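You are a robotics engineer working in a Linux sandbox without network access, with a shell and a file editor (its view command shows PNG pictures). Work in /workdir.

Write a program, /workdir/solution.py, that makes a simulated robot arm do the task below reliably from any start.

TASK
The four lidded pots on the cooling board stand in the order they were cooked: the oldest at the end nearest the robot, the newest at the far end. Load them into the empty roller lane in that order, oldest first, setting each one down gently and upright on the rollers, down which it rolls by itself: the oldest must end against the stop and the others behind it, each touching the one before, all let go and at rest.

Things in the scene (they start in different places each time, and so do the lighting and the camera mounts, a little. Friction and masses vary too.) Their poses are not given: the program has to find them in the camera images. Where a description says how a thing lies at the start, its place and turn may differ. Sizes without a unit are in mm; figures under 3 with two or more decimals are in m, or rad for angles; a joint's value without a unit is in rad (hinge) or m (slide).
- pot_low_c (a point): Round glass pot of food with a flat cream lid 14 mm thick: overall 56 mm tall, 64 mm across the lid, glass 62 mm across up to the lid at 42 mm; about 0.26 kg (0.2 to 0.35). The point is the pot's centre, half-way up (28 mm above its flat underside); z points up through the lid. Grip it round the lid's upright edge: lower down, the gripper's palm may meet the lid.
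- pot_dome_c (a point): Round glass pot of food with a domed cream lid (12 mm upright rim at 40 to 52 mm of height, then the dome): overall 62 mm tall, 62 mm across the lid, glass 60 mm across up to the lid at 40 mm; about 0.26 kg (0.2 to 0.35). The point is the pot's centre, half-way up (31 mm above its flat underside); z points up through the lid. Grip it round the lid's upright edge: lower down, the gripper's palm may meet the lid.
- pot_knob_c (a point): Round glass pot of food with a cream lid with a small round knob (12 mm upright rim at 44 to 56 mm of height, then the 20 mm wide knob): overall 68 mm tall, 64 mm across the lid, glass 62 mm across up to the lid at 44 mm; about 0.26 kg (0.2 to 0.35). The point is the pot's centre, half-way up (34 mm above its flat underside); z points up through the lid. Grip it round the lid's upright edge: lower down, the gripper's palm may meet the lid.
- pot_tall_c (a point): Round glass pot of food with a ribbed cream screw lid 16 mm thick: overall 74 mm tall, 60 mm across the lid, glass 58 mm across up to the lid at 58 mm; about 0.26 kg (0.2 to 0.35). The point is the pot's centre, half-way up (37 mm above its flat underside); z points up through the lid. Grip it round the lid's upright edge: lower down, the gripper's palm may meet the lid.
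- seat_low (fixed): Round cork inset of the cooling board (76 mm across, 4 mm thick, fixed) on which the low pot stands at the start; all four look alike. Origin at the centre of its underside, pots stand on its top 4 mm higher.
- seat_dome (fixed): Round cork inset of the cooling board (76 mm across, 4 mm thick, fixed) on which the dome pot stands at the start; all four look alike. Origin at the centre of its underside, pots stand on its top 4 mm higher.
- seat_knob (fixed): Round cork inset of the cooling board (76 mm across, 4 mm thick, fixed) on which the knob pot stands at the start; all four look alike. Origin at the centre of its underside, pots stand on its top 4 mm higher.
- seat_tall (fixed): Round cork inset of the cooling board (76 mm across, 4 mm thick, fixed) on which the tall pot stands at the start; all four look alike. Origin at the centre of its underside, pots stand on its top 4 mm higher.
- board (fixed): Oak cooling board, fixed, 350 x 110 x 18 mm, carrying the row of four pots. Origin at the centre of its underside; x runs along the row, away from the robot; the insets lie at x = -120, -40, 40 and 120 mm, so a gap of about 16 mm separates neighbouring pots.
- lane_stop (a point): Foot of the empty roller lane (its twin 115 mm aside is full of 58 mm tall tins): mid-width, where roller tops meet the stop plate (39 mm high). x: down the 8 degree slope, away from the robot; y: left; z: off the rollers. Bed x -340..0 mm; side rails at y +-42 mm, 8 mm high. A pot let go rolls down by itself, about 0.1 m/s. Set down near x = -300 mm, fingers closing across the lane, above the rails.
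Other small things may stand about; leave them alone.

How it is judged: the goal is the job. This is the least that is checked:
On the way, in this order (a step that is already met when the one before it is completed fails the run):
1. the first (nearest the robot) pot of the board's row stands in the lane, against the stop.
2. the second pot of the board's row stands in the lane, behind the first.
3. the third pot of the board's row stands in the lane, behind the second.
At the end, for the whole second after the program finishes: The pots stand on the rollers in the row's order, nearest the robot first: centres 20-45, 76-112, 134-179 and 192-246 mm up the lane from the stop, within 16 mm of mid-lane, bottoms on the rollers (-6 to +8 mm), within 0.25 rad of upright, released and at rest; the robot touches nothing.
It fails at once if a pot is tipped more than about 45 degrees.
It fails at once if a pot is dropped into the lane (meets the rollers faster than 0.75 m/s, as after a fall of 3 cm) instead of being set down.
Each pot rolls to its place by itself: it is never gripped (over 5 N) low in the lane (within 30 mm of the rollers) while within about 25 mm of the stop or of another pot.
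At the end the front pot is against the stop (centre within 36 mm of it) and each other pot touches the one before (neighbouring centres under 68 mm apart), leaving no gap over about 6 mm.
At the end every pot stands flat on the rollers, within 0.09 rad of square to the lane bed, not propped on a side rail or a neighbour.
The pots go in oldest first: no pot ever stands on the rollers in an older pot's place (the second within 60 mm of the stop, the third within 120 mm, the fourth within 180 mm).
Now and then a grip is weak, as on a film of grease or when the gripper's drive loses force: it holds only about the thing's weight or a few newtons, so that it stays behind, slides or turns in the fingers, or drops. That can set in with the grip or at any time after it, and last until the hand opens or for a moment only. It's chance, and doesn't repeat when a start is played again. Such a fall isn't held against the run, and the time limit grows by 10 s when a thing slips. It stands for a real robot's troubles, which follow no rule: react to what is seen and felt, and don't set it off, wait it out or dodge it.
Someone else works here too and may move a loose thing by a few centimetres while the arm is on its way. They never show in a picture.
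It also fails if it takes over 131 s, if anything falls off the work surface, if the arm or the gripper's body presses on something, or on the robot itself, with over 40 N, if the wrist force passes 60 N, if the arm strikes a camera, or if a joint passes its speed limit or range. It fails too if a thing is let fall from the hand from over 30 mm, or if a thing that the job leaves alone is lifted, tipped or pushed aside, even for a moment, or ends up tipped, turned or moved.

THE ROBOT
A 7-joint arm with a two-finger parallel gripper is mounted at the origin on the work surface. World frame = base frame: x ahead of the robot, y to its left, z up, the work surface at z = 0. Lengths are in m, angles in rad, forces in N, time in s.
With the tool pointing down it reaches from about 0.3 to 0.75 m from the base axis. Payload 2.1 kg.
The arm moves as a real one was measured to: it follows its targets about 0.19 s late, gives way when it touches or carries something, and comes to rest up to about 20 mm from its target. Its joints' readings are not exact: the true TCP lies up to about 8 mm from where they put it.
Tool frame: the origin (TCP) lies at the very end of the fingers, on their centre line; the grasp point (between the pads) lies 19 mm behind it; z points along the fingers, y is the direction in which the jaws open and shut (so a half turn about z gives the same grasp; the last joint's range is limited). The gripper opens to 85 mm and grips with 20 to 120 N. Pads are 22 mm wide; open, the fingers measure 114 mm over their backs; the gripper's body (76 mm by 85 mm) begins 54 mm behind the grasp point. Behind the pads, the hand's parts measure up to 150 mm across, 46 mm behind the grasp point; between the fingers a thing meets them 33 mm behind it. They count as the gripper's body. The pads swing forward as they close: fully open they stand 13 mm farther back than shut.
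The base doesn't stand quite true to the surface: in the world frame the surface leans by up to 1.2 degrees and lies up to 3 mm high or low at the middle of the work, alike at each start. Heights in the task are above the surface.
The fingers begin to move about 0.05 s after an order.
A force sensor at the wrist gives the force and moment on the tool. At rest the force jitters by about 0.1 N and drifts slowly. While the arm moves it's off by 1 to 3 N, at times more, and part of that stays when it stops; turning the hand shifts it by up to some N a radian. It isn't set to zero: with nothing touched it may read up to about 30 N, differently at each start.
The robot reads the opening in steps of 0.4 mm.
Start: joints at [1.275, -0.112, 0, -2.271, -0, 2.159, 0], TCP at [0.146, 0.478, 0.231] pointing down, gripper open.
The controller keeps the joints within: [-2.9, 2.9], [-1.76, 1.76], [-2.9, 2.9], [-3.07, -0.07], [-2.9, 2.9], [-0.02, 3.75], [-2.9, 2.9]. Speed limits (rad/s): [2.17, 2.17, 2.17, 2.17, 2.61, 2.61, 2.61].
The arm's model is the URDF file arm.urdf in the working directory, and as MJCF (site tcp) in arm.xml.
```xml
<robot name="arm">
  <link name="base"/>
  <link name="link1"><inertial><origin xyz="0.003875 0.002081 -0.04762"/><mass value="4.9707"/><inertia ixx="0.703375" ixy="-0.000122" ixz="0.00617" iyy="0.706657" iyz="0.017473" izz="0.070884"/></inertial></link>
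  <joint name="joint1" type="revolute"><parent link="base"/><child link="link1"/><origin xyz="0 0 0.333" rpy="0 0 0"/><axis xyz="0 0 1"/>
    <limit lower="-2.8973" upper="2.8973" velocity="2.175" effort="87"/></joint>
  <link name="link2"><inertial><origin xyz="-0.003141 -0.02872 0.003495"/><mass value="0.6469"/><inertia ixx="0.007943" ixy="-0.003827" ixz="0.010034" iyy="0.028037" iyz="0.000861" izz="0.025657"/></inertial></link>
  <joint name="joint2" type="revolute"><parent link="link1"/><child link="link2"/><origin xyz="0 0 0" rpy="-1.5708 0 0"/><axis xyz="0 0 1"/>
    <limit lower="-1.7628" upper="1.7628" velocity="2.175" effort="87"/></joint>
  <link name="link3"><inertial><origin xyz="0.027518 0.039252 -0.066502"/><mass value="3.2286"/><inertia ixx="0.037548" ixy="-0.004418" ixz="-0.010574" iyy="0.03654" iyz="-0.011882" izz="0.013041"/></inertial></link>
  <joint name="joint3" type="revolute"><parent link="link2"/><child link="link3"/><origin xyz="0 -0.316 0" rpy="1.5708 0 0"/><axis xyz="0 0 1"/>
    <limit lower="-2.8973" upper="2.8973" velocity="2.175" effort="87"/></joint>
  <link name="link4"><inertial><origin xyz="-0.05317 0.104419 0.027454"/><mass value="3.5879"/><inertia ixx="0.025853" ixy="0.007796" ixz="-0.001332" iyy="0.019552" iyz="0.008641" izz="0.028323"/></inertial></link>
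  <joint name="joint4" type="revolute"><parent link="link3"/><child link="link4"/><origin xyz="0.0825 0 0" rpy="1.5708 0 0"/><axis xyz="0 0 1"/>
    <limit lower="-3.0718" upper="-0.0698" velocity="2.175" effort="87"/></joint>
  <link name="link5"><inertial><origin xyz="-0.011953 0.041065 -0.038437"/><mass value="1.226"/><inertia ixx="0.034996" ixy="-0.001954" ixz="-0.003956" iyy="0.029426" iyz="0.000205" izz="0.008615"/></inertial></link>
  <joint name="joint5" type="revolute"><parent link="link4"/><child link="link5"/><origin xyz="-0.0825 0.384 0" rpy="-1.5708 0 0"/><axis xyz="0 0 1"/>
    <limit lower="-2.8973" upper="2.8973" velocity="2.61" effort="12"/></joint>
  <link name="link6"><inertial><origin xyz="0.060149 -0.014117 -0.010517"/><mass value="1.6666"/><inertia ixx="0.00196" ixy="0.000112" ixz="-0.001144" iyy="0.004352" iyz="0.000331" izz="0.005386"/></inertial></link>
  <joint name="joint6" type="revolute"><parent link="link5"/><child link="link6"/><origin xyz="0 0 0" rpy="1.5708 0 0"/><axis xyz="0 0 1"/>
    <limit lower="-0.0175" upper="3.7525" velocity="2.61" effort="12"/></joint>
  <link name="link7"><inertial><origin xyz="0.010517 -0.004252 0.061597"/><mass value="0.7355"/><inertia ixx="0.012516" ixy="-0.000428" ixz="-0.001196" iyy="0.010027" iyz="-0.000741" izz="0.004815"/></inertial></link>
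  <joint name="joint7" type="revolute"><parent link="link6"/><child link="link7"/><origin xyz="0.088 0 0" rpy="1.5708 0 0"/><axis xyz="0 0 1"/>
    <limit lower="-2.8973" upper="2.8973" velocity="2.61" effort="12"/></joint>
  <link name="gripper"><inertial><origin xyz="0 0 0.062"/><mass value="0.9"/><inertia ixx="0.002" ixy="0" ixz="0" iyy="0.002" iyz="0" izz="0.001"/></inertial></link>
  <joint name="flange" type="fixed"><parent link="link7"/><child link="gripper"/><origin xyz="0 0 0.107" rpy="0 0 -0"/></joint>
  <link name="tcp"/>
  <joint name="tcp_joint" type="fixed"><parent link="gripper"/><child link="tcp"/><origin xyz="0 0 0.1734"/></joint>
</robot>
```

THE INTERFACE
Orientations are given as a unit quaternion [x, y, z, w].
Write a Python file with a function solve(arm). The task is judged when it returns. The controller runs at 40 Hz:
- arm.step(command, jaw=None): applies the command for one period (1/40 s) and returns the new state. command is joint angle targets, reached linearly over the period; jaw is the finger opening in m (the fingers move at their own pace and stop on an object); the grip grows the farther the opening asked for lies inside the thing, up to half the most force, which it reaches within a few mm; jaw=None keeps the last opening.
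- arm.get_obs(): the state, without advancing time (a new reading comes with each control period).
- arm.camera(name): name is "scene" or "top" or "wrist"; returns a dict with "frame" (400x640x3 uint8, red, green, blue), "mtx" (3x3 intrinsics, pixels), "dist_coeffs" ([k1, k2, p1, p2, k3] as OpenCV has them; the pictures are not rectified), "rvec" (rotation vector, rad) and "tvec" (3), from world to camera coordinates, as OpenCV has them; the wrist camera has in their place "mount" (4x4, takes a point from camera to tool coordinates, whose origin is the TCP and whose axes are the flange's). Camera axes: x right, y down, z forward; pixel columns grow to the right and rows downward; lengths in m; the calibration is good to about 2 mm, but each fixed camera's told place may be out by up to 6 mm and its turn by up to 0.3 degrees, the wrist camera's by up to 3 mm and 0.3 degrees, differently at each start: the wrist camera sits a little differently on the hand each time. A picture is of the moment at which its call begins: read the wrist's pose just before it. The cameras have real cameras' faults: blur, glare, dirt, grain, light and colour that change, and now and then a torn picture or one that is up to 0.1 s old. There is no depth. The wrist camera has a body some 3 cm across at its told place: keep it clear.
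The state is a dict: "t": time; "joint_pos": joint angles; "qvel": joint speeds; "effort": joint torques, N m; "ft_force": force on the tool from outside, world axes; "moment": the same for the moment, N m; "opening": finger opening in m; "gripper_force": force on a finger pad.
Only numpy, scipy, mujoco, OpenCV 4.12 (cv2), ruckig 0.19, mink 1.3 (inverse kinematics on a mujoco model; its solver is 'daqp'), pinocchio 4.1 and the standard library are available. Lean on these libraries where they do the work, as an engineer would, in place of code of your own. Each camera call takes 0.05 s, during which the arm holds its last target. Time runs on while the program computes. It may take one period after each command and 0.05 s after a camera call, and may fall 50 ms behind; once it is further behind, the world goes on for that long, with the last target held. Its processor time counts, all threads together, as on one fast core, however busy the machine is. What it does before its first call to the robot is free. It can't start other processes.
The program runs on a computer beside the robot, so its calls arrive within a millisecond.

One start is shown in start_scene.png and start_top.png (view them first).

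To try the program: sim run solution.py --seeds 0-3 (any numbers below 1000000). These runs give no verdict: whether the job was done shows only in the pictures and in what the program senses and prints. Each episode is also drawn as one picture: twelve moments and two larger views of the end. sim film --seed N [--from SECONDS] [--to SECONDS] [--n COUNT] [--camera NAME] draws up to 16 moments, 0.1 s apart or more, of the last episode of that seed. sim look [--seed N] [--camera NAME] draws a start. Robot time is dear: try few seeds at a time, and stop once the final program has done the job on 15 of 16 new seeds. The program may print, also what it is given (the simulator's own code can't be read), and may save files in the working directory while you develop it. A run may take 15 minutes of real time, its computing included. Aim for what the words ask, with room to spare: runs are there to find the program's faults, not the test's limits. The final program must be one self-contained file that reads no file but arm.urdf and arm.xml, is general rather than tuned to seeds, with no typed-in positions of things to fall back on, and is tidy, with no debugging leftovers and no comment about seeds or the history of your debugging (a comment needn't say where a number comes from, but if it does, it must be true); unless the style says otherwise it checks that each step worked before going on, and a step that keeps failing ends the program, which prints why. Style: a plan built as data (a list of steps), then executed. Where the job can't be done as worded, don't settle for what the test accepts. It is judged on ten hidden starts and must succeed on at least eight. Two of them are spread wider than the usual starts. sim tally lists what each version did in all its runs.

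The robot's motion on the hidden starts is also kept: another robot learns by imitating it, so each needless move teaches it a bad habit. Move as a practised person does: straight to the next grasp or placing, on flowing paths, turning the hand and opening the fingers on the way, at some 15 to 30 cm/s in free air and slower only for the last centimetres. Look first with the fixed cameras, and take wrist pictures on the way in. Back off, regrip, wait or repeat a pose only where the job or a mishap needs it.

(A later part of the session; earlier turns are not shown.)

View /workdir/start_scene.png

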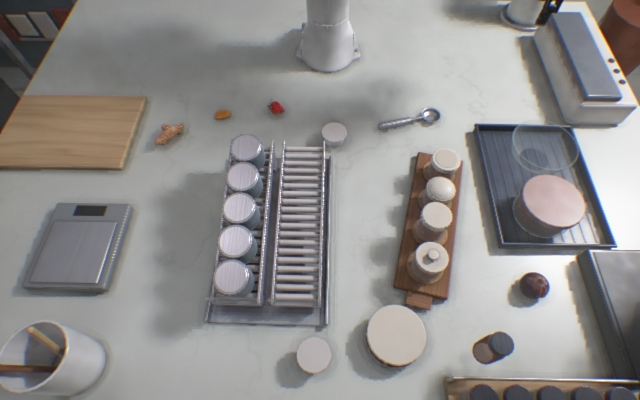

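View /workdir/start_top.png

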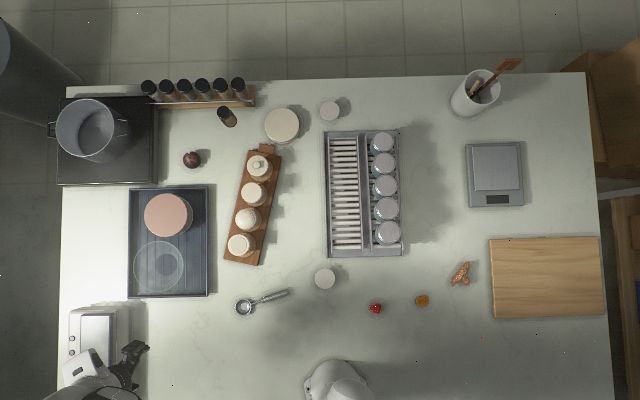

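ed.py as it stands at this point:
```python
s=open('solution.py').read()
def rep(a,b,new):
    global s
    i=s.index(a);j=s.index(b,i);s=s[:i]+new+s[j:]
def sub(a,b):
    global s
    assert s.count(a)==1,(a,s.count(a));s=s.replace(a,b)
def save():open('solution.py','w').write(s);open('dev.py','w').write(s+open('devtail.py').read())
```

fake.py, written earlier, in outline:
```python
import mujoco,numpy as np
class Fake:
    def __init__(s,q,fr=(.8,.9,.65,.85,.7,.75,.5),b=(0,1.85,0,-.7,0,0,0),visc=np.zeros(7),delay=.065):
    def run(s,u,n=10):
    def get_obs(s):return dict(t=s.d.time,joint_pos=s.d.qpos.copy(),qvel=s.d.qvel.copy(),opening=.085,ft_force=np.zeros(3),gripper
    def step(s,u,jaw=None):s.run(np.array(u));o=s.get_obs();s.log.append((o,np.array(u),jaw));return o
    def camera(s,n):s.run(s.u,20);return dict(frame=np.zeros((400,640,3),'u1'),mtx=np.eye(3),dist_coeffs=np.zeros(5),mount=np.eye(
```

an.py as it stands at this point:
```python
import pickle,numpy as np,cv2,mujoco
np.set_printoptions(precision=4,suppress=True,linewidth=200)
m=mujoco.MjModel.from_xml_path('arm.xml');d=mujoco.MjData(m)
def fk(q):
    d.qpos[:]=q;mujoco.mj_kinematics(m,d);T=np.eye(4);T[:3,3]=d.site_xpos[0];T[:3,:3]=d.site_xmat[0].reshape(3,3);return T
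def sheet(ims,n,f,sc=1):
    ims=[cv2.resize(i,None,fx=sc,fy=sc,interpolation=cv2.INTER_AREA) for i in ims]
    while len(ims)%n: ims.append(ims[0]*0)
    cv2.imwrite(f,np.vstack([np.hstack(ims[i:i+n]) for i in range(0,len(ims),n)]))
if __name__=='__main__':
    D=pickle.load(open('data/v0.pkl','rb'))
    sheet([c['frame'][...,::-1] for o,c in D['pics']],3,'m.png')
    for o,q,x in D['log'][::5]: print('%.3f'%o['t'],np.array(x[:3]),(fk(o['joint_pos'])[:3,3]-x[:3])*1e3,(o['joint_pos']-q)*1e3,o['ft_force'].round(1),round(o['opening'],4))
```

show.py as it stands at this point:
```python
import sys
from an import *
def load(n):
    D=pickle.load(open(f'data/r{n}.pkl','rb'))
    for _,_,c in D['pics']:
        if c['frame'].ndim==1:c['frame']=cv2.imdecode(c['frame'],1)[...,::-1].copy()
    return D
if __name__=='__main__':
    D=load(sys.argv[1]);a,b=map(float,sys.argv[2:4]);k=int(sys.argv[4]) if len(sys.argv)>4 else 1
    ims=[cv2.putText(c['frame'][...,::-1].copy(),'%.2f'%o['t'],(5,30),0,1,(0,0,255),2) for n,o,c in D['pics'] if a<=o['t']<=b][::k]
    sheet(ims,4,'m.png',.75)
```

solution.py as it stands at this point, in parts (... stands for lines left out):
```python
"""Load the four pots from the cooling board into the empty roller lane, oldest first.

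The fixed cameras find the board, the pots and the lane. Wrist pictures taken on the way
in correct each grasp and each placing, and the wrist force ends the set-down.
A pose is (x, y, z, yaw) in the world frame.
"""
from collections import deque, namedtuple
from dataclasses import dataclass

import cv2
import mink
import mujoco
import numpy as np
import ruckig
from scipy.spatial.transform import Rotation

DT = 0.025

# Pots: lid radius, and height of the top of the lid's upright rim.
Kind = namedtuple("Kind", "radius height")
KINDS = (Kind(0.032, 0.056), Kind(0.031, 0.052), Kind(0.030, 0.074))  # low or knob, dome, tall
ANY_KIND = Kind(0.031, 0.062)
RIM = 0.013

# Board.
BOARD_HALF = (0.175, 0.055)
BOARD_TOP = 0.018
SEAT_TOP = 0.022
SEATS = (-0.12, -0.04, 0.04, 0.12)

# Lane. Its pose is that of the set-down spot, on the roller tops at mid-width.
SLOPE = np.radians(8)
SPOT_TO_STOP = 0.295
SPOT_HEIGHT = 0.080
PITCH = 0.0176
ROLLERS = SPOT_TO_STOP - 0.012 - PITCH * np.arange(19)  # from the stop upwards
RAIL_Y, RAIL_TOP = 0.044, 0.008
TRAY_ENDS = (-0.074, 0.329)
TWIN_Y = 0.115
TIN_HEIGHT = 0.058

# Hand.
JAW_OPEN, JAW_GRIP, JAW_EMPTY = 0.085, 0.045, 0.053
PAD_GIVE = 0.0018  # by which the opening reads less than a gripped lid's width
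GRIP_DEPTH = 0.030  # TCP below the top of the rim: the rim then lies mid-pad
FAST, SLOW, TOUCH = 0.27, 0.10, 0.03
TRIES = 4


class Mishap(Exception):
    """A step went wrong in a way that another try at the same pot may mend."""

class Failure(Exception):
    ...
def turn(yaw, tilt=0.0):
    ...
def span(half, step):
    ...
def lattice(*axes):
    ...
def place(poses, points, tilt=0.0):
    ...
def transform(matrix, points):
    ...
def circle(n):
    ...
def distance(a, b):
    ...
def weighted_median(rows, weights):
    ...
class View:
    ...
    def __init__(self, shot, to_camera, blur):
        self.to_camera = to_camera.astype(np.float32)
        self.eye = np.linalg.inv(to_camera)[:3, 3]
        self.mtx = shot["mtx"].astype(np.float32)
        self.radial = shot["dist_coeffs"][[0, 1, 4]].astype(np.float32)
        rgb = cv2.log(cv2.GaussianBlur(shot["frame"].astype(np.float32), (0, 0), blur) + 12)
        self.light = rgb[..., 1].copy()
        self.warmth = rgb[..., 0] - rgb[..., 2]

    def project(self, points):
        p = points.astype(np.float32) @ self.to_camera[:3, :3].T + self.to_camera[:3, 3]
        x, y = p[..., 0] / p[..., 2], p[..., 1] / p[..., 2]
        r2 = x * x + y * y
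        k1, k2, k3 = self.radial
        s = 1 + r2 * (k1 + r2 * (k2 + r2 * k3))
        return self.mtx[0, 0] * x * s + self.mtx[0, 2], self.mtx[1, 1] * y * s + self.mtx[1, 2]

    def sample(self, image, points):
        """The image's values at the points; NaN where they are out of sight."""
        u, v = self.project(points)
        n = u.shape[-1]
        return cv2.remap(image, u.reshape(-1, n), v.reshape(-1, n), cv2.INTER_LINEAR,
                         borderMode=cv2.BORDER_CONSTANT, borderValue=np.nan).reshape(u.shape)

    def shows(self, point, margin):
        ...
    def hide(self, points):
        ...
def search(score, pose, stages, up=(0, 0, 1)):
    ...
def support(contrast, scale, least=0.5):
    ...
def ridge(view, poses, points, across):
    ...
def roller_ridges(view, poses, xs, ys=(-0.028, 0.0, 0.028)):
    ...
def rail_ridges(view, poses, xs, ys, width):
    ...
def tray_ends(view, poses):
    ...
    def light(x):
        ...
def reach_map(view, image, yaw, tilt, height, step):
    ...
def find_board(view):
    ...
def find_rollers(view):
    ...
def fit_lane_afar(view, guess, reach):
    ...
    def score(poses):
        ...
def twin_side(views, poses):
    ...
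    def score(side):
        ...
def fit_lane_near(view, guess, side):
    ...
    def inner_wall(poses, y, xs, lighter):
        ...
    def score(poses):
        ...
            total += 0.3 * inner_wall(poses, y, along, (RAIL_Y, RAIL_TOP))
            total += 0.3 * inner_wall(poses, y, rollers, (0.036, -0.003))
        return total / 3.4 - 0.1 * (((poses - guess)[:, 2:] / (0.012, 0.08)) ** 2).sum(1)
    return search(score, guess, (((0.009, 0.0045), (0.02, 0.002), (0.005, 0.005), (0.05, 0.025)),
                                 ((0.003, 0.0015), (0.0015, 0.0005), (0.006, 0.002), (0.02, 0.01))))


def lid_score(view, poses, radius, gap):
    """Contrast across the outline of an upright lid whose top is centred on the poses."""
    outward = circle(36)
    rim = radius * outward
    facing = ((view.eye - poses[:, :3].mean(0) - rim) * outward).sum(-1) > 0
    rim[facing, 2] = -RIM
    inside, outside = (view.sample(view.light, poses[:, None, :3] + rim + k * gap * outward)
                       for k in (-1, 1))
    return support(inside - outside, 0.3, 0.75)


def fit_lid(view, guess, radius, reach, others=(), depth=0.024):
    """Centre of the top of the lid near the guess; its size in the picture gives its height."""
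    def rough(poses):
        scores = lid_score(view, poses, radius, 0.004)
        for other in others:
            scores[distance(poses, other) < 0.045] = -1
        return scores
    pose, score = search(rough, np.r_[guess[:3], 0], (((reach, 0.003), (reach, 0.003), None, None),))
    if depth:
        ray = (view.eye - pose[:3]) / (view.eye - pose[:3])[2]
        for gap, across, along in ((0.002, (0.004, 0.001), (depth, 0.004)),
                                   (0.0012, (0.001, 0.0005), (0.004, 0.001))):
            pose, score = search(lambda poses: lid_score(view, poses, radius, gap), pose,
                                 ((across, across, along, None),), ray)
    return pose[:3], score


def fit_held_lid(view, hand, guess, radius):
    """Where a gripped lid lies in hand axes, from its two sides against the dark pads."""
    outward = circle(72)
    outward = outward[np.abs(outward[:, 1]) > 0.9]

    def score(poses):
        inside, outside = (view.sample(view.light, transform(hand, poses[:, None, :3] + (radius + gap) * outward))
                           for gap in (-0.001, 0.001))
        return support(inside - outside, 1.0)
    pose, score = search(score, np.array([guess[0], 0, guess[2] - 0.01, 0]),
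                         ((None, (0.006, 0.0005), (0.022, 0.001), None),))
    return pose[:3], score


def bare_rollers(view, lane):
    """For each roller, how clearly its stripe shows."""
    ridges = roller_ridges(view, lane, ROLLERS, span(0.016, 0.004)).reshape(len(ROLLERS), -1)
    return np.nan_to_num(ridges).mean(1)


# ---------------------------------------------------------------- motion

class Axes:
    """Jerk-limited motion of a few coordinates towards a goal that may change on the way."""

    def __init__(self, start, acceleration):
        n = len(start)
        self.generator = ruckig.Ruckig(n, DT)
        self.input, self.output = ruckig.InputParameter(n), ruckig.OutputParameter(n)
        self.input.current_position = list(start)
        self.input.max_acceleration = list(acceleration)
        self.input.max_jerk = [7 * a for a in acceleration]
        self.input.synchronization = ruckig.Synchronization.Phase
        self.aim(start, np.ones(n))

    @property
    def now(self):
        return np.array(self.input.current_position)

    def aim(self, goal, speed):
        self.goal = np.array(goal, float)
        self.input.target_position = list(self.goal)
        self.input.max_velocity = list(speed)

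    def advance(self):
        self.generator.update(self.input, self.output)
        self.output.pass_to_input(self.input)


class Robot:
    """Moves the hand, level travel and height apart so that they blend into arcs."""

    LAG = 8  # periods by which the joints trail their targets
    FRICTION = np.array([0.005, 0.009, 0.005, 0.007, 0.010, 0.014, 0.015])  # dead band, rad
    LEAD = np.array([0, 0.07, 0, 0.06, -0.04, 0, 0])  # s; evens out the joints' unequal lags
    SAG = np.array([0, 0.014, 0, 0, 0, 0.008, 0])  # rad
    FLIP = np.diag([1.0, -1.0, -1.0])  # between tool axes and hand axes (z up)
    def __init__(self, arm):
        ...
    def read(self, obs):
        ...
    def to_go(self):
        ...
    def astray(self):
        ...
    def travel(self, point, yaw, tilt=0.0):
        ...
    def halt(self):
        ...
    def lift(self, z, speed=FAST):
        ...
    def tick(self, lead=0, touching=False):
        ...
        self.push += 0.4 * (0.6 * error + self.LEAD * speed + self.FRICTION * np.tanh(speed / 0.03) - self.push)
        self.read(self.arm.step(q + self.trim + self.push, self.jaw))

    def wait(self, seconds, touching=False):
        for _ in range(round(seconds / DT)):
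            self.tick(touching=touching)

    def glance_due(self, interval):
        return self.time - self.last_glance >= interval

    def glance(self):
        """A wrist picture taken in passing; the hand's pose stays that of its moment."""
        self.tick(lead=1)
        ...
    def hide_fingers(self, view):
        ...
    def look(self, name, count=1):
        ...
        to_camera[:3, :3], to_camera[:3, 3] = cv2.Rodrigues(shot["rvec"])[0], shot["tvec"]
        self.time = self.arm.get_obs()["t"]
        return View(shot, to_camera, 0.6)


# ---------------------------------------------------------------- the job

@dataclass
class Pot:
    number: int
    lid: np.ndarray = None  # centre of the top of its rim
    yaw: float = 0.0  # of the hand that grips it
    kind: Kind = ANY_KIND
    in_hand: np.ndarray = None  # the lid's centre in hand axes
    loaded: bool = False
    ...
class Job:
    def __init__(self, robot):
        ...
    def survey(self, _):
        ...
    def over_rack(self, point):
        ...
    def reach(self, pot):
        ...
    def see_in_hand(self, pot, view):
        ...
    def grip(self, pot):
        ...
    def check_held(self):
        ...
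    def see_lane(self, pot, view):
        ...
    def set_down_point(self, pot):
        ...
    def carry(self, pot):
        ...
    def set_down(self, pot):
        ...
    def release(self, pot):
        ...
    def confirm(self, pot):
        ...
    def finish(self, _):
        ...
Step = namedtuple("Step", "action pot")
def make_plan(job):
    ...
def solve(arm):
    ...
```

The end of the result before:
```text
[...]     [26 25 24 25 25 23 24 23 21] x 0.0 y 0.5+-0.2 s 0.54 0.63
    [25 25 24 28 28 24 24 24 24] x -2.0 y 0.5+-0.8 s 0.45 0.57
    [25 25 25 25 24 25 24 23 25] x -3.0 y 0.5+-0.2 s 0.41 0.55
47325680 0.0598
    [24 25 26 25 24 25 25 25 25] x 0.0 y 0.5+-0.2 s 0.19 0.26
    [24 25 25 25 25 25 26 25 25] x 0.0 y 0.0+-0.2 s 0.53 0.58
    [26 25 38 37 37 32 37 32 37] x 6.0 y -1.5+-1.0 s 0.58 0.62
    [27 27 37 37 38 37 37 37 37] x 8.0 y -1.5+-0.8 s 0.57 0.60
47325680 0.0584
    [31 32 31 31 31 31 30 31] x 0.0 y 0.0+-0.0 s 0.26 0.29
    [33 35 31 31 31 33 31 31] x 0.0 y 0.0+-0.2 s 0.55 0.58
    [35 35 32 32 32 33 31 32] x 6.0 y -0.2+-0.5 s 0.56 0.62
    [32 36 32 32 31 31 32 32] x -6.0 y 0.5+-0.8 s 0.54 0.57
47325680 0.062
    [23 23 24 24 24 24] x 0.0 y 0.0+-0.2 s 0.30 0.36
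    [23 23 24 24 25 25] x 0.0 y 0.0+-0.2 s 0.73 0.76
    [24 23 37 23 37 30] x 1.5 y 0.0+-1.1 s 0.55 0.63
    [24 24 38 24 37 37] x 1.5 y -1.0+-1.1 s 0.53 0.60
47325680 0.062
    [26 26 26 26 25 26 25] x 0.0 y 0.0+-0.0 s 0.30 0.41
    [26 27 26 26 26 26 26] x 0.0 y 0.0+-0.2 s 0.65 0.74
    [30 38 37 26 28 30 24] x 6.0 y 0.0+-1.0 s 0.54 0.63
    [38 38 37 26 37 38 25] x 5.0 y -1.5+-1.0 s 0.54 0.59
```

```bash
cd /workdir; python - <<'E'
from ed import *
sub("        self.warmth = rgb[..., 0] - rgb[..., 2]\n","        self.warmth = rgb[..., 0] - rgb[..., 2]\n        self.warmth -= np.median(self.warmth[::8, ::8])\n")
rep("def lid_score","# ---------------------------------------------------------------- motion",'''def lid_score(view, poses, radius, gap):
    """Contrast across the outline of an upright lid whose top is centred on the poses.

    A lid is mostly lighter than its ground, differs from it in colour even in shadow,
    and is never the colour of wood or cork.
    """
    outward = circle(36)
    rim = radius * outward
    facing = ((view.eye - poses[:, :3].mean(0) - rim) * outward).sum(-1) > 0
    rim[facing, 2] = -RIM
    (light, warmth), (light_out, warmth_out) = (
        view.sample(view.light, poses[:, None, :3] + rim + k * gap * outward, view.warmth) for k in (-1, 1))
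    lighter = light - light_out
    contrast = np.maximum(np.maximum(lighter, -0.4 * lighter), np.abs(warmth - warmth_out))
    return support(contrast * (warmth < 0.4), 0.3, 0.75)


def spot_lid(view, guess, reach, allowed=None, heights=None):
    """Rough centre of the top of the clearest lid within reach of the guess."""
    def score(poses):
        scores = lid_score(view, poses, ANY_KIND.radius, 0.004)
        return scores if allowed is None else scores * allowed(poses)
    pose, best = search(score, np.r_[guess[:3], 0], (((reach, 0.004), (reach, 0.004), heights, None),))
    return pose[:3], best


def fit_lid(view, guess):
    """Exact centre of the top of a lid; its size in the picture gives its height."""
    pose, ray = np.r_[guess, 0], (view.eye - guess) / (view.eye - guess)[2]
    for gap, across, along in ((0.002, (0.0045, 0.0015), (0.024, 0.004)),
                               (0.0012, (0.001, 0.0005), (0.004, 0.001))):
        pose, score = search(lambda poses: lid_score(view, poses, ANY_KIND.radius, gap), pose,
                             ((across, across, along, None),), ray)
    return pose[:3], score


def fit_held_lid(view, hand, guess, radius):
    """Where a gripped lid lies in hand axes, from its two sides against the dark pads."""
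    outward = circle(72)
    outward = outward[np.abs(outward[:, 1]) > 0.9]

    def score(poses):
        inside, outside = (view.sample(view.light, transform(hand, poses[:, None, :3] + (radius + gap) * outward))
                           for gap in (-0.001, 0.001))
        return support(inside - outside, 0.3)
    pose, best = search(score, np.array([0, 0, guess[2] - 0.008, 0]),
                        ((None, (0.006, 0.0005), (0.018, 0.001), None),))
    return pose[:3], best


def stripes(view, lane):
    """For each roller, how clearly its middle shows."""
    ridges = roller_ridges(view, lane, ROLLERS, span(0.01, 0.0025))
    return np.nan_to_num(ridges).reshape(len(ROLLERS), -1).mean(1)


''')
rep("    def sample(","    def shows",'''    def sample(self, image, points, second=None):
        """The image's values at the points (a pair, given a second image); NaN out of sight."""
        u, v = self.project(points)
        columns, rows = u.reshape(-1, u.shape[-1]), v.reshape(-1, u.shape[-1])

        def read(source):
            return cv2.remap(source, columns, rows, cv2.INTER_LINEAR,
                             borderMode=cv2.BORDER_CONSTANT, borderValue=np.nan).reshape(u.shape)
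        return read(image) if second is None else (read(image), read(second))

''')
rep("class Robot:","    def glance_due",'''class Servo:
    """Joint targets that make the arm follow a path, from a model of its springy drives."""

    JOINT_STIFFNESS = np.diag([40.0, 30, 50, 25, 35, 25, 10])
    JOINT_DAMPING = np.diag([4.4, 6.7, 5, 5.2, 3.3, 2, 1])
    FLANGE_STIFFNESS = np.diag([400.0, 400, 400, 15, 15, 15])
    FLANGE_DAMPING = np.diag([37.0, 37, 37, 2, 2, 2])
    FRICTION = np.array([0.75, 0.95, 0.55, 0.9, 0.7, 0.75, 0.43])
    SAG = np.array([0, 1.8, 0, -0.7, 0, 0, 0])  # torque of the weight that the drives leave out
    DELAY = 3  # periods

    def __init__(self, model, q):
        self.model, self.data = model, mujoco.MjData(model)
        self.path = deque([q] * (self.DELAY + 1), maxlen=self.DELAY + 1)
        self.speed, self.acceleration, self.trim = np.zeros((3, 7))

    def extend(self, q):
        speed = (q - self.path[-1]) / DT
        self.acceleration += 0.6 * ((speed - self.speed) / DT - self.acceleration)
        self.speed = speed
        self.path.append(q)

    def learn(self, measured):
        self.trim = np.clip(self.trim + 2.0 * DT * (self.path[0] - measured), -0.03, 0.03)

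    def command(self, load):
        model, data = self.model, self.data
        data.qpos[:] = self.path[-1]
        mujoco.mj_forward(model, data)
        jacobian, inertial = np.zeros((6, 7)), np.zeros(7)
        mujoco.mj_jacBody(model, data, jacobian[:3], jacobian[3:], model.body("gripper").id)
        mujoco.mj_mulM(model, data, inertial, self.acceleration)
        stiffness = self.JOINT_STIFFNESS + jacobian.T @ self.FLANGE_STIFFNESS @ jacobian
        damping = self.JOINT_DAMPING + jacobian.T @ self.FLANGE_DAMPING @ jacobian
        torque = (inertial + damping @ self.speed + self.FRICTION * np.tanh(self.speed / 0.02)
                  - self.SAG + load * jacobian[2])
        return self.path[-1] + np.linalg.solve(stiffness, torque) + self.trim


class Robot:
    """Moves the hand, level travel and height apart so that they blend into arcs."""

    FLIP = np.diag([1.0, -1.0, -1.0])  # between tool axes and hand axes (z up)

    def __init__(self, arm):
        model = mujoco.MjModel.from_xml_path("arm.xml")
        self.wanted, self.actual = mink.Configuration(model), mink.Configuration(model)
        self.tcp_task = mink.FrameTask("tcp", "site", 1.0, 1.0, lm_damping=1e-3)
        self.elbow_task = mink.PostureTask(model, [0, 0, 0.05, 0, 0, 0, 0])
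        self.elbow_task.set_target(np.zeros(7))
        self.limits = [mink.ConfigurationLimit(model)]
        self.arm = arm
        self.forces = deque(maxlen=12)
        self.read(arm.get_obs())
        self.wanted.update(self.actual.q)
        self.servo = Servo(model, self.actual.q)
        yaw = np.arctan2(self.hand[1, 0], self.hand[0, 0])
        self.level = Axes([*self.position[:2], yaw, 0.0], (0.7, 0.7, 3.0, 1.5))
        self.height = Axes([self.position[2]], (0.8,))
        self.jaw, self.load = JAW_OPEN, 0.0
        self.clock = self.last_glance = self.time

    def read(self, obs):
        self.time, self.opening = obs["t"], obs["opening"]
        self.actual.update(np.array(obs["joint_pos"]))
        self.hand = self.actual.get_transform_frame_to_world("tcp", "site").as_matrix()
        self.hand[:3, :3] = self.hand[:3, :3] @ self.FLIP
        self.position = self.hand[:3, 3]
        self.forces.append(obs["ft_force"][2])

    @property
    def to_go(self):
        """Level distance from the commanded point to the goal."""
        return distance(self.level.now, self.level.goal)

    @property
    def pace(self):
        """Commanded level speed."""
        return np.hypot(*self.level.speed[:2])

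    def pressed(self, unloaded):
        """Upward force on the hand, lasting two readings, over the unloaded reading."""
        return min(self.forces[-1], self.forces[-2]) - unloaded

    def travel(self, point, yaw, tilt=0.0):
        goal = np.array([point[0], point[1], yaw, tilt])
        if np.array_equal(goal, self.level.goal):
            return
        way = np.abs(goal - self.level.now)[:2]
        share = np.maximum(way / (np.linalg.norm(way) + 1e-9), 0.4)
        self.level.aim(goal, [*(FAST * share), 1.2, 0.5])

    def lift(self, z, speed):
        self.height.aim([z], [speed])

    def halt(self):
        x, y, yaw, tilt = self.level.now + 0.25 * self.level.speed
        self.travel((x, y), yaw, tilt)
        self.lift(self.height.now[0] + 0.15 * max(self.height.speed[0], 0), FAST)

    def tick(self, lead=0, touching=False):
        """One control period; the path makes up for time that a picture took or will take."""
        periods = int(np.clip(round((self.time - self.clock) / DT) + 1 + lead, 1, 3))
        if periods == 1 + lead and not touching:
            self.servo.learn(self.actual.q)
        self.clock = self.time + DT * (1 + lead)
        for _ in range(periods):
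            x, y, yaw, tilt = self.level.advance()
            self.tcp_task.set_target(mink.SE3.from_rotation_and_translation(
                mink.SO3.from_matrix(turn(yaw, tilt) @ self.FLIP), np.r_[x, y, self.height.advance()]))
            for _ in range(2):
                self.wanted.integrate_inplace(mink.solve_ik(
                    self.wanted, [self.tcp_task, self.elbow_task], DT, "daqp", 1e-6, limits=self.limits), DT)
            self.servo.extend(self.wanted.q)
        self.read(self.arm.step(self.servo.command(self.load), self.jaw))

    def wait(self, seconds, touching=False):
        for _ in range(round(seconds / DT)):
            self.tick(touching=touching)

    def settle(self):
        while self.to_go > 0.001 or abs(self.height.now[0] - self.height.goal[0]) > 0.001:
            self.tick()
        self.wait(0.2)

''')
sub('''    def aim(self''','''    @property
    def speed(self):
        return np.array(self.input.current_velocity)

    def aim(self''')
sub("        self.output.pass_to_input(self.input)\n","        self.output.pass_to_input(self.input)\n        return self.now\n")
sub("FAST, SLOW, TOUCH = 0.27, 0.10, 0.03","FAST, DOWN, SLOW, TOUCH = 0.27, 0.15, 0.09, 0.03")
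sub("RIM = 0.013\n","RIM = 0.013\nPOT_WEIGHT = 2.6\n")
sub("TIN_HEIGHT = 0.058\n","TIN_HEIGHT = 0.058\nROLL_SPEED = 0.1\n")
s=s[:s.index("@dataclass")]+'''@dataclass
class Pot:
    number: int
    lid: np.ndarray = None  # centre of the top of its rim
    yaw: float = 0.0  # of the hand that grips it
    seen_from: float = 0.0  # the wrist camera's height above the lid when it was measured
    kind: Kind = ANY_KIND
    in_hand: np.ndarray = None  # the lid's centre in hand axes, while it is held
    loaded_at: float = None  # when it was let go in the lane


class Job:
    def __init__(self, robot):
        self.robot = robot
        self.pots = [Pot(n + 1) for n in range(len(SEATS))]
        self.lane_fits, self.lane_weights = [], []
        self.skew = 0.0  # how far off the jaws' middle the wrist camera sees a gripped lid

    # What is where

    def survey(self, _):
        """Find the board, its pots and the empty lane with the fixed cameras."""
        top, scene = (self.robot.look(name, 3) for name in ("top", "scene"))
        board, score = find_board(top)
        if score < 0.3:
            raise Mishap("the board is not to be seen")
        for pot, x in zip(self.pots, SEATS):
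            seat = place(board, np.array([[x, 0, SEAT_TOP - BOARD_TOP + ANY_KIND.height]]))[0]
            pot.lid, score = spot_lid(top, seat, 0.016)
            pot.yaw = board[3]
            if score < 0.2:
                raise Mishap(f"pot {pot.number} is not to be seen on the board")
        from_above = fit_lane_afar(top, find_rollers(top), 0.045)
        poses, scores = zip(from_above, fit_lane_afar(scene, from_above[0], 0.009))
        if max(scores) < 0.5:
            raise Mishap("the empty lane is not to be seen")
        self.lane = self.lane_afar = np.average(poses, 0, np.maximum(scores, 0) ** 2)
        self.twin = twin_side((top, scene), poses)
        self.lane_in_scene, self.bare = poses[1], stripes(scene, poses[1])
        self.board, self.first_look = board, top

    def from_lane(self, points):
        """Level coordinates of points: down the lane from the spot, and towards the tins."""
        return (np.asarray(points)[..., :2] - self.lane[:2]) @ turn(self.lane[3])[:2, :2] * (1, self.twin)

    def rack_top(self, point):
        """Height of the part of the rack that lies between the point and the set-down spot."""
        return self.lane[2] + (TIN_HEIGHT + 0.005 if self.from_lane(point)[1] > RAIL_Y else RAIL_TOP + 0.01)

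    def other_lids(self, pot):
        return [other.lid for other in self.pots if other.number > pot.number]

    def clear_of(self, things):
        """A test for places where a pot can stand: not on the tins, nor on any of the things."""
        def allowed(poses):
            along, aside = self.from_lane(poses).T
            free = (np.abs(aside - TWIN_Y) > RAIL_Y) | (along < TRAY_ENDS[0]) | (along > TRAY_ENDS[1])
            for thing in things:
                free &= distance(poses, thing) > 0.045
            return free
        return allowed

    def see_lid(self, pot, view):
        """The pot's lid in a wrist picture, or None; it is sought afar too, as it may have been moved."""
        self.robot.hide_fingers(view)
        near, near_score = spot_lid(view, pot.lid, 0.008)
        far, far_score = spot_lid(view, pot.lid, 0.06, self.clear_of(self.other_lids(pot)))
        lid, score = fit_lid(view, far if far_score > near_score + 0.05 else near)
        print("lid", round(self.robot.time, 2), lid.round(4), round(score, 2), round(near_score, 2), round(far_score, 2), self.robot.position.round(3))
        return lid if score > 0.3 else None

    def see_in_hand(self, pot, view):
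        """Follow the held lid, which may slide in the fingers."""
        lid, score = fit_held_lid(view, self.robot.hand, pot.in_hand, pot.kind.radius)
        print("hand", round(self.robot.time, 2), lid.round(4), round(score, 2), round(pot.in_hand[2], 4), round(self.robot.arm.get_obs()["gripper_force"]), round(self.robot.opening, 4))
        if score > 0.7:
            if abs(lid[2] - pot.in_hand[2]) > 0.003:
                pot.in_hand[2] = lid[2]
            if abs(lid[1] - self.skew) > 0.001:
                pot.in_hand[1] = self.skew = lid[1]

    def see_lane(self, pot, view):
        """Add a wrist picture's fit of the lane, trusted less the faster the hand moves."""
        robot = self.robot
        robot.hide_fingers(view)
        rim = (pot.kind.radius + 0.003) * circle(16) + pot.in_hand
        view.hide(transform(robot.hand, np.vstack([rim, rim - [0, 0, pot.kind.height + 0.003]])))
        pose, score = fit_lane_near(view, self.lane_afar, self.twin)
        across = turn(self.lane_afar[3], SLOPE)[:, 1:]
        print("lane", round(robot.time, 2), ((pose[:3] - self.lane_afar[:3]) @ across).round(4), round(pose[3] - self.lane_afar[3], 3), round(score, 2), round(robot.pace, 2))
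        if score > 0.25:
            self.lane_fits.append((pose[:3] - self.lane_afar[:3]) @ across)
            self.lane_weights.append(1 / (1 + (robot.pace / 0.08) ** 2))
            self.lane = self.lane_afar + np.r_[across @ weighted_median(self.lane_fits, self.lane_weights), 0]

    def lane_is_known(self):
        """Whether at least two wrist pictures, taken slowly enough, agree on where mid-lane is."""
        if len(self.lane_fits) < 2:
            return False
        middle = weighted_median(self.lane_fits, self.lane_weights)[0]
        agreeing = [w for fit, w in zip(self.lane_fits, self.lane_weights) if abs(fit[0] - middle) < 0.003]
        return len(agreeing) > 1 and sum(agreeing) > 1

    def has_arrived(self, pot):
        """Whether the pots up to this one hide the rollers from the stop on, and no others."""
        view = self.robot.look("scene")
        row_end = SPOT_TO_STOP - sum(2 * p.kind.radius for p in self.pots[:pot.number])
        eye = (view.eye - self.lane_in_scene[:3]) @ turn(self.lane_in_scene[3], SLOPE)
        hidden_end = row_end - pot.kind.height * (eye[0] - row_end) / (eye[2] - pot.kind.height)
        telling = self.bare > 0.4 * np.median(self.bare)
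        showing = stripes(view, self.lane_in_scene) > 0.45 * self.bare
        under = telling & (ROLLERS > row_end) & (ROLLERS < SPOT_TO_STOP - 2 * PITCH)
        beyond = telling & (ROLLERS < hidden_end - 1.5 * PITCH) & (ROLLERS > hidden_end - 4.5 * PITCH)
        print("arr", round(self.robot.time - pot.loaded_at, 2), "".join("-" if not t else "|" if s else "o" for t, s in zip(telling, showing)), "".join("u" if u else "b" if b else "." for u, b in zip(under, beyond)))
        return showing[under].sum() < 2 and (~showing[beyond]).sum() < 2

    def set_down_point(self, pot):
        """Where the TCP is when the held pot stands on the set-down spot."""
        return self.lane[:3] - turn(self.lane[3], SLOPE) @ (pot.in_hand - [0, 0, pot.kind.height])

    def check_held(self):
        if self.robot.opening < JAW_EMPTY:
            raise Mishap("it slipped from the fingers")

    # The steps

    def reach(self, pot):
        """Come over the lid and on down towards it, following it in the wrist pictures."""
        robot = self.robot
        cruise = max(self.rack_top(pot.lid) + 0.025, pot.lid[2] + 0.075)
        deadline = robot.time + 7
        sightings, sure, sinking, unloaded = [], False, False, np.median(robot.forces)
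        robot.jaw = JAW_OPEN
        while True:
            aim = pot.lid - self.skew * turn(pot.yaw)[:, 1]
            robot.travel(aim, pot.yaw)
            off, above = distance(robot.position, aim), robot.position[2] - pot.lid[2]
            sinking = sure and (sinking or robot.to_go < 0.01)
            if sinking:
                robot.lift(pot.lid[2] - GRIP_DEPTH, DOWN if above > 0.01 else SLOW)
            else:
                robot.lift(cruise if robot.to_go > 0.09 else pot.lid[2] + 0.025, DOWN)
            if sinking and above < 0.004 - GRIP_DEPTH and off < 0.005:
                return
            if above > 0.015:
                unloaded = np.median(robot.forces)
            elif robot.pressed(unloaded) > 10:
                raise Mishap("the fingers met something on the way down")
            if robot.time > deadline:
                raise Mishap("the fingers did not get round it" if sure else "it is not to be seen")
            if off > 0.11 or above < 0.015 or not robot.glance_due(0.17):
                robot.tick()
                continue
            view = robot.glance()
            lid = self.see_lid(pot, view) if view.shows(pot.lid, 60) else None
            if lid is not None:
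                agreeing = [s for s in sightings[-2:] if distance(s, lid) < 0.005]
                sure = bool(agreeing) and off < 0.04
                sightings.append(np.r_[lid, view.eye[2] - lid[2]])
                x, y, z, pot.seen_from = np.median(agreeing + sightings[-1:], 0)
                pot.lid = np.array([x, y, z])

    def grip(self, pot):
        """Close on the lid, softly for the last millimetres; its width tells which pot this is."""
        robot = self.robot
        for robot.jaw in np.r_[[0.067] * 4, np.arange(0.066, 0.053, -0.0015), [JAW_GRIP] * 4]:
            robot.tick(touching=True)
        if not JAW_EMPTY < robot.opening < 0.067:
            raise Mishap(f"the fingers closed to {1000 * robot.opening:.0f} mm")
        pot.kind = min(KINDS, key=lambda kind: abs(2 * kind.radius - PAD_GIVE - robot.opening))
        height = pot.lid[2] - pot.seen_from * (pot.kind.radius / ANY_KIND.radius - 1)
        pot.in_hand = np.array([0, self.skew, height - robot.position[2]])
        print("grip", round(robot.time, 2), round(robot.opening, 4), pot.lid.round(4), (robot.position - pot.lid).round(4), round(height - pot.kind.height, 4))

    def confirm(self, pot):
        """See that the pot has rolled to its place, giving it more time if it needs it."""
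        while not self.has_arrived(pot):
            if self.robot.time > pot.loaded_at + 8:
                raise Failure(f"pot {pot.number} has not rolled to its place")
            self.robot.wait(0.25, touching=True)

    def carry(self, pot):
        """Lift the pot and take it over the lane, until it is lined up above the rails."""
        robot = self.robot
        start, clearance = robot.position[2], max(self.rack_top(pot.lid) + 0.025, SEAT_TOP + 0.095)
        deadline = robot.time + 8
        under_way = arriving = False
        robot.load = POT_WEIGHT
        while True:
            goal = self.set_down_point(pot)
            cruise = max(clearance + pot.kind.height - pot.in_hand[2], start + 0.02)
            under_way = under_way or robot.position[2] > min(start + 0.035, cruise - 0.01)
            if under_way:
                robot.travel(goal, self.lane[3], SLOPE)
                arriving = arriving or robot.to_go < 0.045
            if arriving:
                robot.lift(goal[2] + 0.022, DOWN)
            else:
                robot.lift(cruise, 0.22)
            if arriving and robot.to_go < 0.004 and self.lane_is_known():
                return
            if robot.time > deadline:
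                raise Failure("the wrist camera does not show the lane")
            near = distance(robot.position, goal) < 0.06
            if under_way and robot.glance_due(0.17 if near and not self.lane_is_known() else 0.4):
                view = robot.glance()
                self.see_in_hand(pot, view)
                if near:
                    self.see_lane(pot, view)
            else:
                robot.tick()
            self.check_held()

    def set_down(self, pot):
        """Lower the pot until the rollers bear it."""
        robot = self.robot
        floor = self.set_down_point(pot)
        robot.travel(floor, self.lane[3], SLOPE)
        unloaded = np.median(robot.forces)
        deadline = robot.time + 4
        while True:
            above = robot.position[2] - floor[2]
            braking = 0.008 + 0.15 * abs(robot.height.speed[0])
            robot.lift(floor[2] - 0.04, DOWN if robot.height.now[0] - floor[2] > braking else TOUCH)
            if above > 0.008:
                unloaded = np.median(robot.forces)
            if robot.pressed(unloaded) > (3.5 if above < 0.008 else 6):
                break
            if above < -0.025 or robot.time > deadline:
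                raise Failure(f"pot {pot.number} does not meet the rollers")
            robot.tick(touching=above < 0.003)
            self.check_held()
        print("touch", round(robot.time, 2), (robot.position - floor).round(4))
        robot.load = 0.0
        robot.lift(robot.position[2], SLOW)

    def release(self, pot):
        """Open the fingers and rise clear of the pot as it rolls away."""
        robot = self.robot
        robot.jaw = JAW_OPEN
        deadline = robot.time + 1.5
        while robot.opening < 2 * pot.kind.radius + 0.004:
            robot.tick(touching=True)
            if robot.time > deadline:
                raise Failure("the fingers do not open")
        clear = robot.position[2] + pot.in_hand[2] + 0.012
        pot.in_hand, pot.loaded_at = None, robot.time
        robot.lift(clear + 0.04, 0.22)
        while robot.height.now[0] < clear:
            robot.tick()

    def let_rest(self, pot):
        """Stand by for as long as the last pot takes to roll up to the others."""
        way = SPOT_TO_STOP + pot.kind.radius - sum(2 * p.kind.radius for p in self.pots)
        self.robot.wait(pot.loaded_at + 0.8 + way / ROLL_SPEED - self.robot.time)

    # After a mishap

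    def recover(self, pot):
        """Open the hand, rise, and find the pot again."""
        robot = self.robot
        held, where = pot.in_hand is not None, robot.position.copy()
        robot.halt()
        robot.jaw, robot.load, pot.in_hand = JAW_OPEN, 0.0, None
        robot.lift(max(robot.height.goal[0], pot.lid[2] + 0.045), DOWN)
        robot.settle()
        if held and distance(where, pot.lid) < 0.02:
            return
        if not held:
            where = pot.lid
        elif abs(self.from_lane(where)[1]) < RAIL_Y:
            pot.loaded_at = robot.time
            try:
                self.let_rest(pot)
                return self.confirm(pot)
            except Failure:
                pot.loaded_at = None
        self.search_for(pot, where)

    def search_for(self, pot, where):
        """Look from above for a pot that stands somewhere near the place, and choose how to grip it."""
        robot = self.robot
        level = np.r_[where[:2], BOARD_TOP + ANY_KIND.height]
        things = self.other_lids(pot)
        seats = place(self.board, lattice(SEATS, [0], [0]))
        bystander, score = spot_lid(self.first_look, level - [0, 0, BOARD_TOP], 0.16, self.clear_of(seats))
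        if score > 0.3 and abs(self.from_lane(bystander)[1]) > 2 * RAIL_Y:
            things.append(bystander)
        robot.lift(0.21, DOWN)
        robot.travel(where - 0.01 * turn(pot.yaw)[:, 0], pot.yaw)
        robot.settle()
        for _ in range(TRIES):
            view = robot.glance()
            robot.hide_fingers(view)
            rough, _ = spot_lid(view, level + [0, 0, 0.02], 0.11, self.clear_of(things), (0.04, 0.02))
            lid, score = fit_lid(view, rough)
            print("search", round(robot.time, 2), lid.round(4), round(score, 2), bystander, len(things))
            if score > 0.3:
                pot.lid, pot.yaw = lid, self.roomiest_yaw(lid, things, pot.yaw)
                return
            robot.wait(0.3)
        raise Failure(f"pot {pot.number} stands upright nowhere near where it was lost")

    def roomiest_yaw(self, lid, things, usual):
        """The least turn of the hand that leaves the open fingers room beside the things and the rack."""
        if abs(self.from_lane(lid)[1]) < RAIL_Y:
            return self.lane[3]

        def room(yaw):
            fingers = place(np.r_[lid, yaw], lattice((-0.012, 0.012), (-0.058, -0.042, 0.042, 0.058), [0]))
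            along, aside = self.from_lane(fingers).T
            to_rack = np.max([TRAY_ENDS[0] - along, along - TRAY_ENDS[1],
                              -RAIL_Y - aside, aside - TWIN_Y - RAIL_Y], 0)
            gaps = [to_rack.min()] + [distance(fingers, thing).min() - ANY_KIND.radius for thing in things]
            return min(0.015, *gaps) - 0.002 * abs(yaw - usual)
        return max(usual + np.radians(span(90, 15)), key=room)


Step = namedtuple("Step", "action pot")


def make_plan(job):
    plan = [Step(job.survey, None)]
    for before, pot in zip([None] + job.pots, job.pots):
        plan += [Step(job.reach, pot), Step(job.grip, pot)]
        if before:
            plan.append(Step(job.confirm, before))
        plan += [Step(job.carry, pot), Step(job.set_down, pot), Step(job.release, pot)]
    return plan + [Step(job.let_rest, job.pots[-1]), Step(job.confirm, job.pots[-1])]


def execute(job, plan):
    """Run the steps in turn; after a mishap, take up the same pot again from its first step."""
    mishaps = Counter()
    index = 0
    while index < len(plan):
        action, pot = plan[index]
        try:
            action(pot)
            index += 1
        except Mishap as mishap:
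            subject = f"pot {pot.number}" if pot else "survey"
            print(f"{job.robot.time:.1f} s, {subject}: {mishap}")
            mishaps[subject] += 1
            if mishaps[subject] == TRIES:
                raise Failure(f"{subject} went wrong {TRIES} times: {mishap}") from None
            if pot:
                job.recover(pot)
                landed = pot.loaded_at is not None
                index = plan.index(Step(job.release, pot)) + 1 if landed else plan.index(Step(job.reach, pot))


def solve(arm):
    job = Job(Robot(arm))
    try:
        execute(job, make_plan(job))
        print("All four pots are in the lane.")
    except Failure as failure:
        print(f"Stopped: {failure}")
        job.robot.halt()
        job.robot.wait(0.5, touching=True)
'''
sub("@dataclass\n","@dataclass(eq=False)\n")
sub("import deque, namedtuple","import Counter, deque, namedtuple")
save()
E
cat > t1.py <<'E'
import numpy as np,solution as S
from fake import Fake
from an import fk
f=Fake(np.array([1.275,-.1045,0,-2.27,0,2.159,0]),[.7575,.9594,.54,.8984,.73,.7646,.4328],[0,1.766,-.18,-.71,-.09,.05,-.066],[.45,.76,1,.23,.41,0,0])
r=S.Robot(f);H=[]
def go(p,yaw,tilt,v,n,pics=True):
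    r.travel(p,yaw,tilt);r.lift(p[2],v);E=[]
    for i in range(n):
        if pics and r.glance_due(.2):r.glance()
        else:r.tick()
        E.append((r.position-fk(r.servo.path[0])[:3,3])*1e3)
    E=np.array(E);print(abs(E).max(0).round(1),((r.position-p)*1e3).round(1),r.to_go)
go([.37,.26,.11],.1,0,.15,56);go([.37,.26,.055],.1,0,.1,28,0);go([.37,.26,.19],.1,0,.22,14,0);go([.4,-.2,.19],-.1,.14,.2,70);go([.4,-.2,.11],-.1,.14,.15,35,0)
go([.4,-.2,.19],-.1,.14,.22,14,0);go([.65,.2,.11],0,0,.15,70);go([.65,.2,.055],0,0,.1,28,0)
U=np.array([fk(l[1])[:3,3] for l in f.log]);P=np.array([fk(l[0]['joint_pos'])[:3,3] for l in f.log]);t=[l[0]['t'] for l in f.log]
for i in range(0,90,2):print('%.2f'%t[i],(U[i]*1e3).round(),(P[i]*1e3).round(1),((P[i+1]-P[i])/(t[i+1]-t[i])).round(2))
E
python t1.py
cat > t2.py <<'E'
from show import *
import solution as S,time
for n in(45428581,47322931,47322928,47325680):
    D=load(n);grp=[];last=0
    for k,o,c in D['pics']:
        if k=='wrist' and o['opening']>.08:
            if o['t']-last>2:grp.append([])
            last=o['t'];grp[-1].append((o,c))
    for g in grp:
        p=fk(g[-1][0]['joint_pos'])[:3,3];p[2]=.084;R=[]
        for o,c in g:
            T=fk(o['joint_pos']);v=S.View(c,np.linalg.inv(T@c['mount']),1.2)
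            if not v.shows(p,60) or T[2,3]<.095:continue
            t=time.time();a,sa=S.spot_lid(v,p,.06);b,sb=S.fit_lid(v,a);R.append([*b*1e3,sa,sb,time.time()-t])
        R=np.array(R);md=np.median(R,0);print(n,md[:3].round(),'t%.3f'%md[5],' '.join('(%.0f %.0f %.0f|%.2f %.2f)'%(*(r[:3]-md[:3]),*r[3:5]) for r in R))
E
python t2.py
```

```text
[4.  4.5 3.4] [0.2 2.7 1.2] 1.2412670766236366e-16
[2.4 2.9 2.2] [-1.2  1.   4.3] 1.5700924586837752e-16
[1.1 0.9 2.1] [  -0.5    0.4 -113.2] 1.5700924586837752e-16
[1.8 6.7 6.4] [ 0.3  5.2 -0.5] 0.0006762769313629
[2.2 4.9 2.4] [ 0.3  1.2 -1.3] 5.551115123125783e-17
[0.9 1.1 1.3] [  0.1   0.4 -61.4] 5.551115123125783e-17
[3.6 6.6 6.8] [-1.  -2.6 -0.6] 0.00028933607278768637
[1.  2.4 1.6] [-0.4 -1.9  4.8] 2.618455766672135e-16
0.02 [139. 455. 240.] [145.6 477.9 228. ] [-0.   -0.   -0.01]
0.08 [150. 475. 227.] [145.6 477.8 227.7] [ 0.    0.01 -0.01]
0.13 [154. 465. 223.] [145.7 478.  227.3] [ 0.   -0.01 -0.01]
0.18 [161. 454. 215.] [146.  477.3 226.5] [ 0.03 -0.02 -0.03]
0.23 [173. 439. 202.] [147.8 476.  224.6] [ 0.09 -0.08 -0.09]
0.33 [188. 424. 192.] [157.7 466.8 214. ] [ 0.14 -0.15 -0.15]
0.38 [197. 416. 187.] [165.1 458.8 206.4] [ 0.17 -0.18 -0.16]
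0.43 [206. 410. 179.] [174.2 449.6 198.4] [ 0.2  -0.2  -0.16]
0.48 [215. 403. 171.] [184.3 439.4 190.6] [ 0.21 -0.21 -0.15]
0.57 [236. 388. 151.] [205.  419.4 175.7] [ 0.21 -0.2  -0.15]
0.62 [245. 380. 144.] [214.9 409.8 168.4] [ 0.18 -0.18 -0.14]
0.67 [255. 371. 136.] [224.1 400.8 161.5] [ 0.18 -0.18 -0.14]
0.72 [265. 363. 129.] [233.3 392.  154.5] [ 0.18 -0.18 -0.14]
0.77 [275. 354. 121.] [242.5 383.2 147.4] [ 0.19 -0.18 -0.14]
0.87 [295. 336. 112.] [261.5 365.5 132.7] [ 0.2  -0.19 -0.15]
0.92 [304. 327. 113.] [271.1 356.2 125.2] [ 0.18 -0.18 -0.14]
0.97 [314. 318. 117.] [280.4 347.3 118.5] [ 0.19 -0.18 -0.11]
1.02 [324. 309. 119.] [289.9 338.4 113.3] [ 0.19 -0.18 -0.07]
1.07 [335. 302. 119.] [299.5 329.3 110.3] [ 0.2  -0.18 -0.03]
1.17 [355. 283. 115.] [319.2 310.8 109.6] [ 0.21 -0.19  0.01]
1.22 [362. 275. 115.] [329.5 301.5 110.4] [ 0.2  -0.18  0.02]
1.27 [366. 271. 116.] [339.3 292.8 111.2] [ 0.19 -0.18  0.01]
1.32 [368. 269. 116.] [348.7 284.1 111.8] [ 0.17 -0.17  0.01]
1.37 [368. 268. 116.] [356.9 276.1 112. ] [ 0.14 -0.14  0.  ]
1.47 [367. 268. 117.] [367.8 265.3 111.8] [ 0.05 -0.06 -0.01]
1.52 [366. 266. 117.] [370.  263.  111.5] [ 0.02 -0.02 -0.01]
1.57 [365. 264. 117.] [370.5 262.3 111.2] [-0.  0. -0.]
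1.62 [367. 262. 117.] [370.3 262.5 111.2] [-0.    0.01 -0.  ]
1.67 [367. 262. 116.] [370.1 262.8 111.2] [-0.  0. -0.]
1.72 [370. 263. 108.] [370.1 262.9 111.2] [-0. -0. -0.]
1.77 [370. 262.  99.] [370.1 262.9 111.2] [-0.   -0.   -0.01]
1.82 [369. 262.  89.] [369.9 262.7 110.7] [-0.01 -0.01 -0.03]
1.87 [369. 262.  84.] [369.3 262.3 108.7] [-0.01 -0.01 -0.07]
1.92 [369. 262.  82.] [368.9 262.  104.8] [-0.01 -0.01 -0.1 ]
1.97 [370. 261.  79.] [368.5 261.7  99.4] [-0.01 -0.01 -0.12]
2.02 [370. 261.  75.] [368.  261.4  93.3] [-0.01 -0.   -0.12]
2.07 [370. 261.  70.] [367.7 261.2  87.4] [-0.   -0.   -0.12]
2.12 [371. 261.  65.] [367.6 261.1  81.7] [ 0.   -0.   -0.11]
2.17 [371. 262.  60.] [367.7 261.   76.3] [ 0.  -0.  -0.1]
2.22 [372. 262.  55.] [367.9 261.   71.2] [ 0.01  0.   -0.1 ]
2.27 [373. 262.  55.] [368.3 261.   66.3] [ 0.01  0.   -0.1 ]
2.32 [373. 262.  60.] [368.7 261.   61.5] [ 0.01 -0.   -0.09]
2.37 [373. 262.  65.] [368.9 260.9  57.4] [ 0.   -0.   -0.07]
2.42 [366. 257.  80.] [369.1 260.8  54.5] [ 0.   -0.   -0.03]
2.47 [365. 256.  88.] [369.2 260.6  53.5] [0.01 0.   0.01]
Traceback (most recent call last):
  File "/workdir/t2.py", line 8, in <module>
    last=o['t'];grp[-1].append((o,c))
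                ~~~^^^^
IndexError: list index out of range
```

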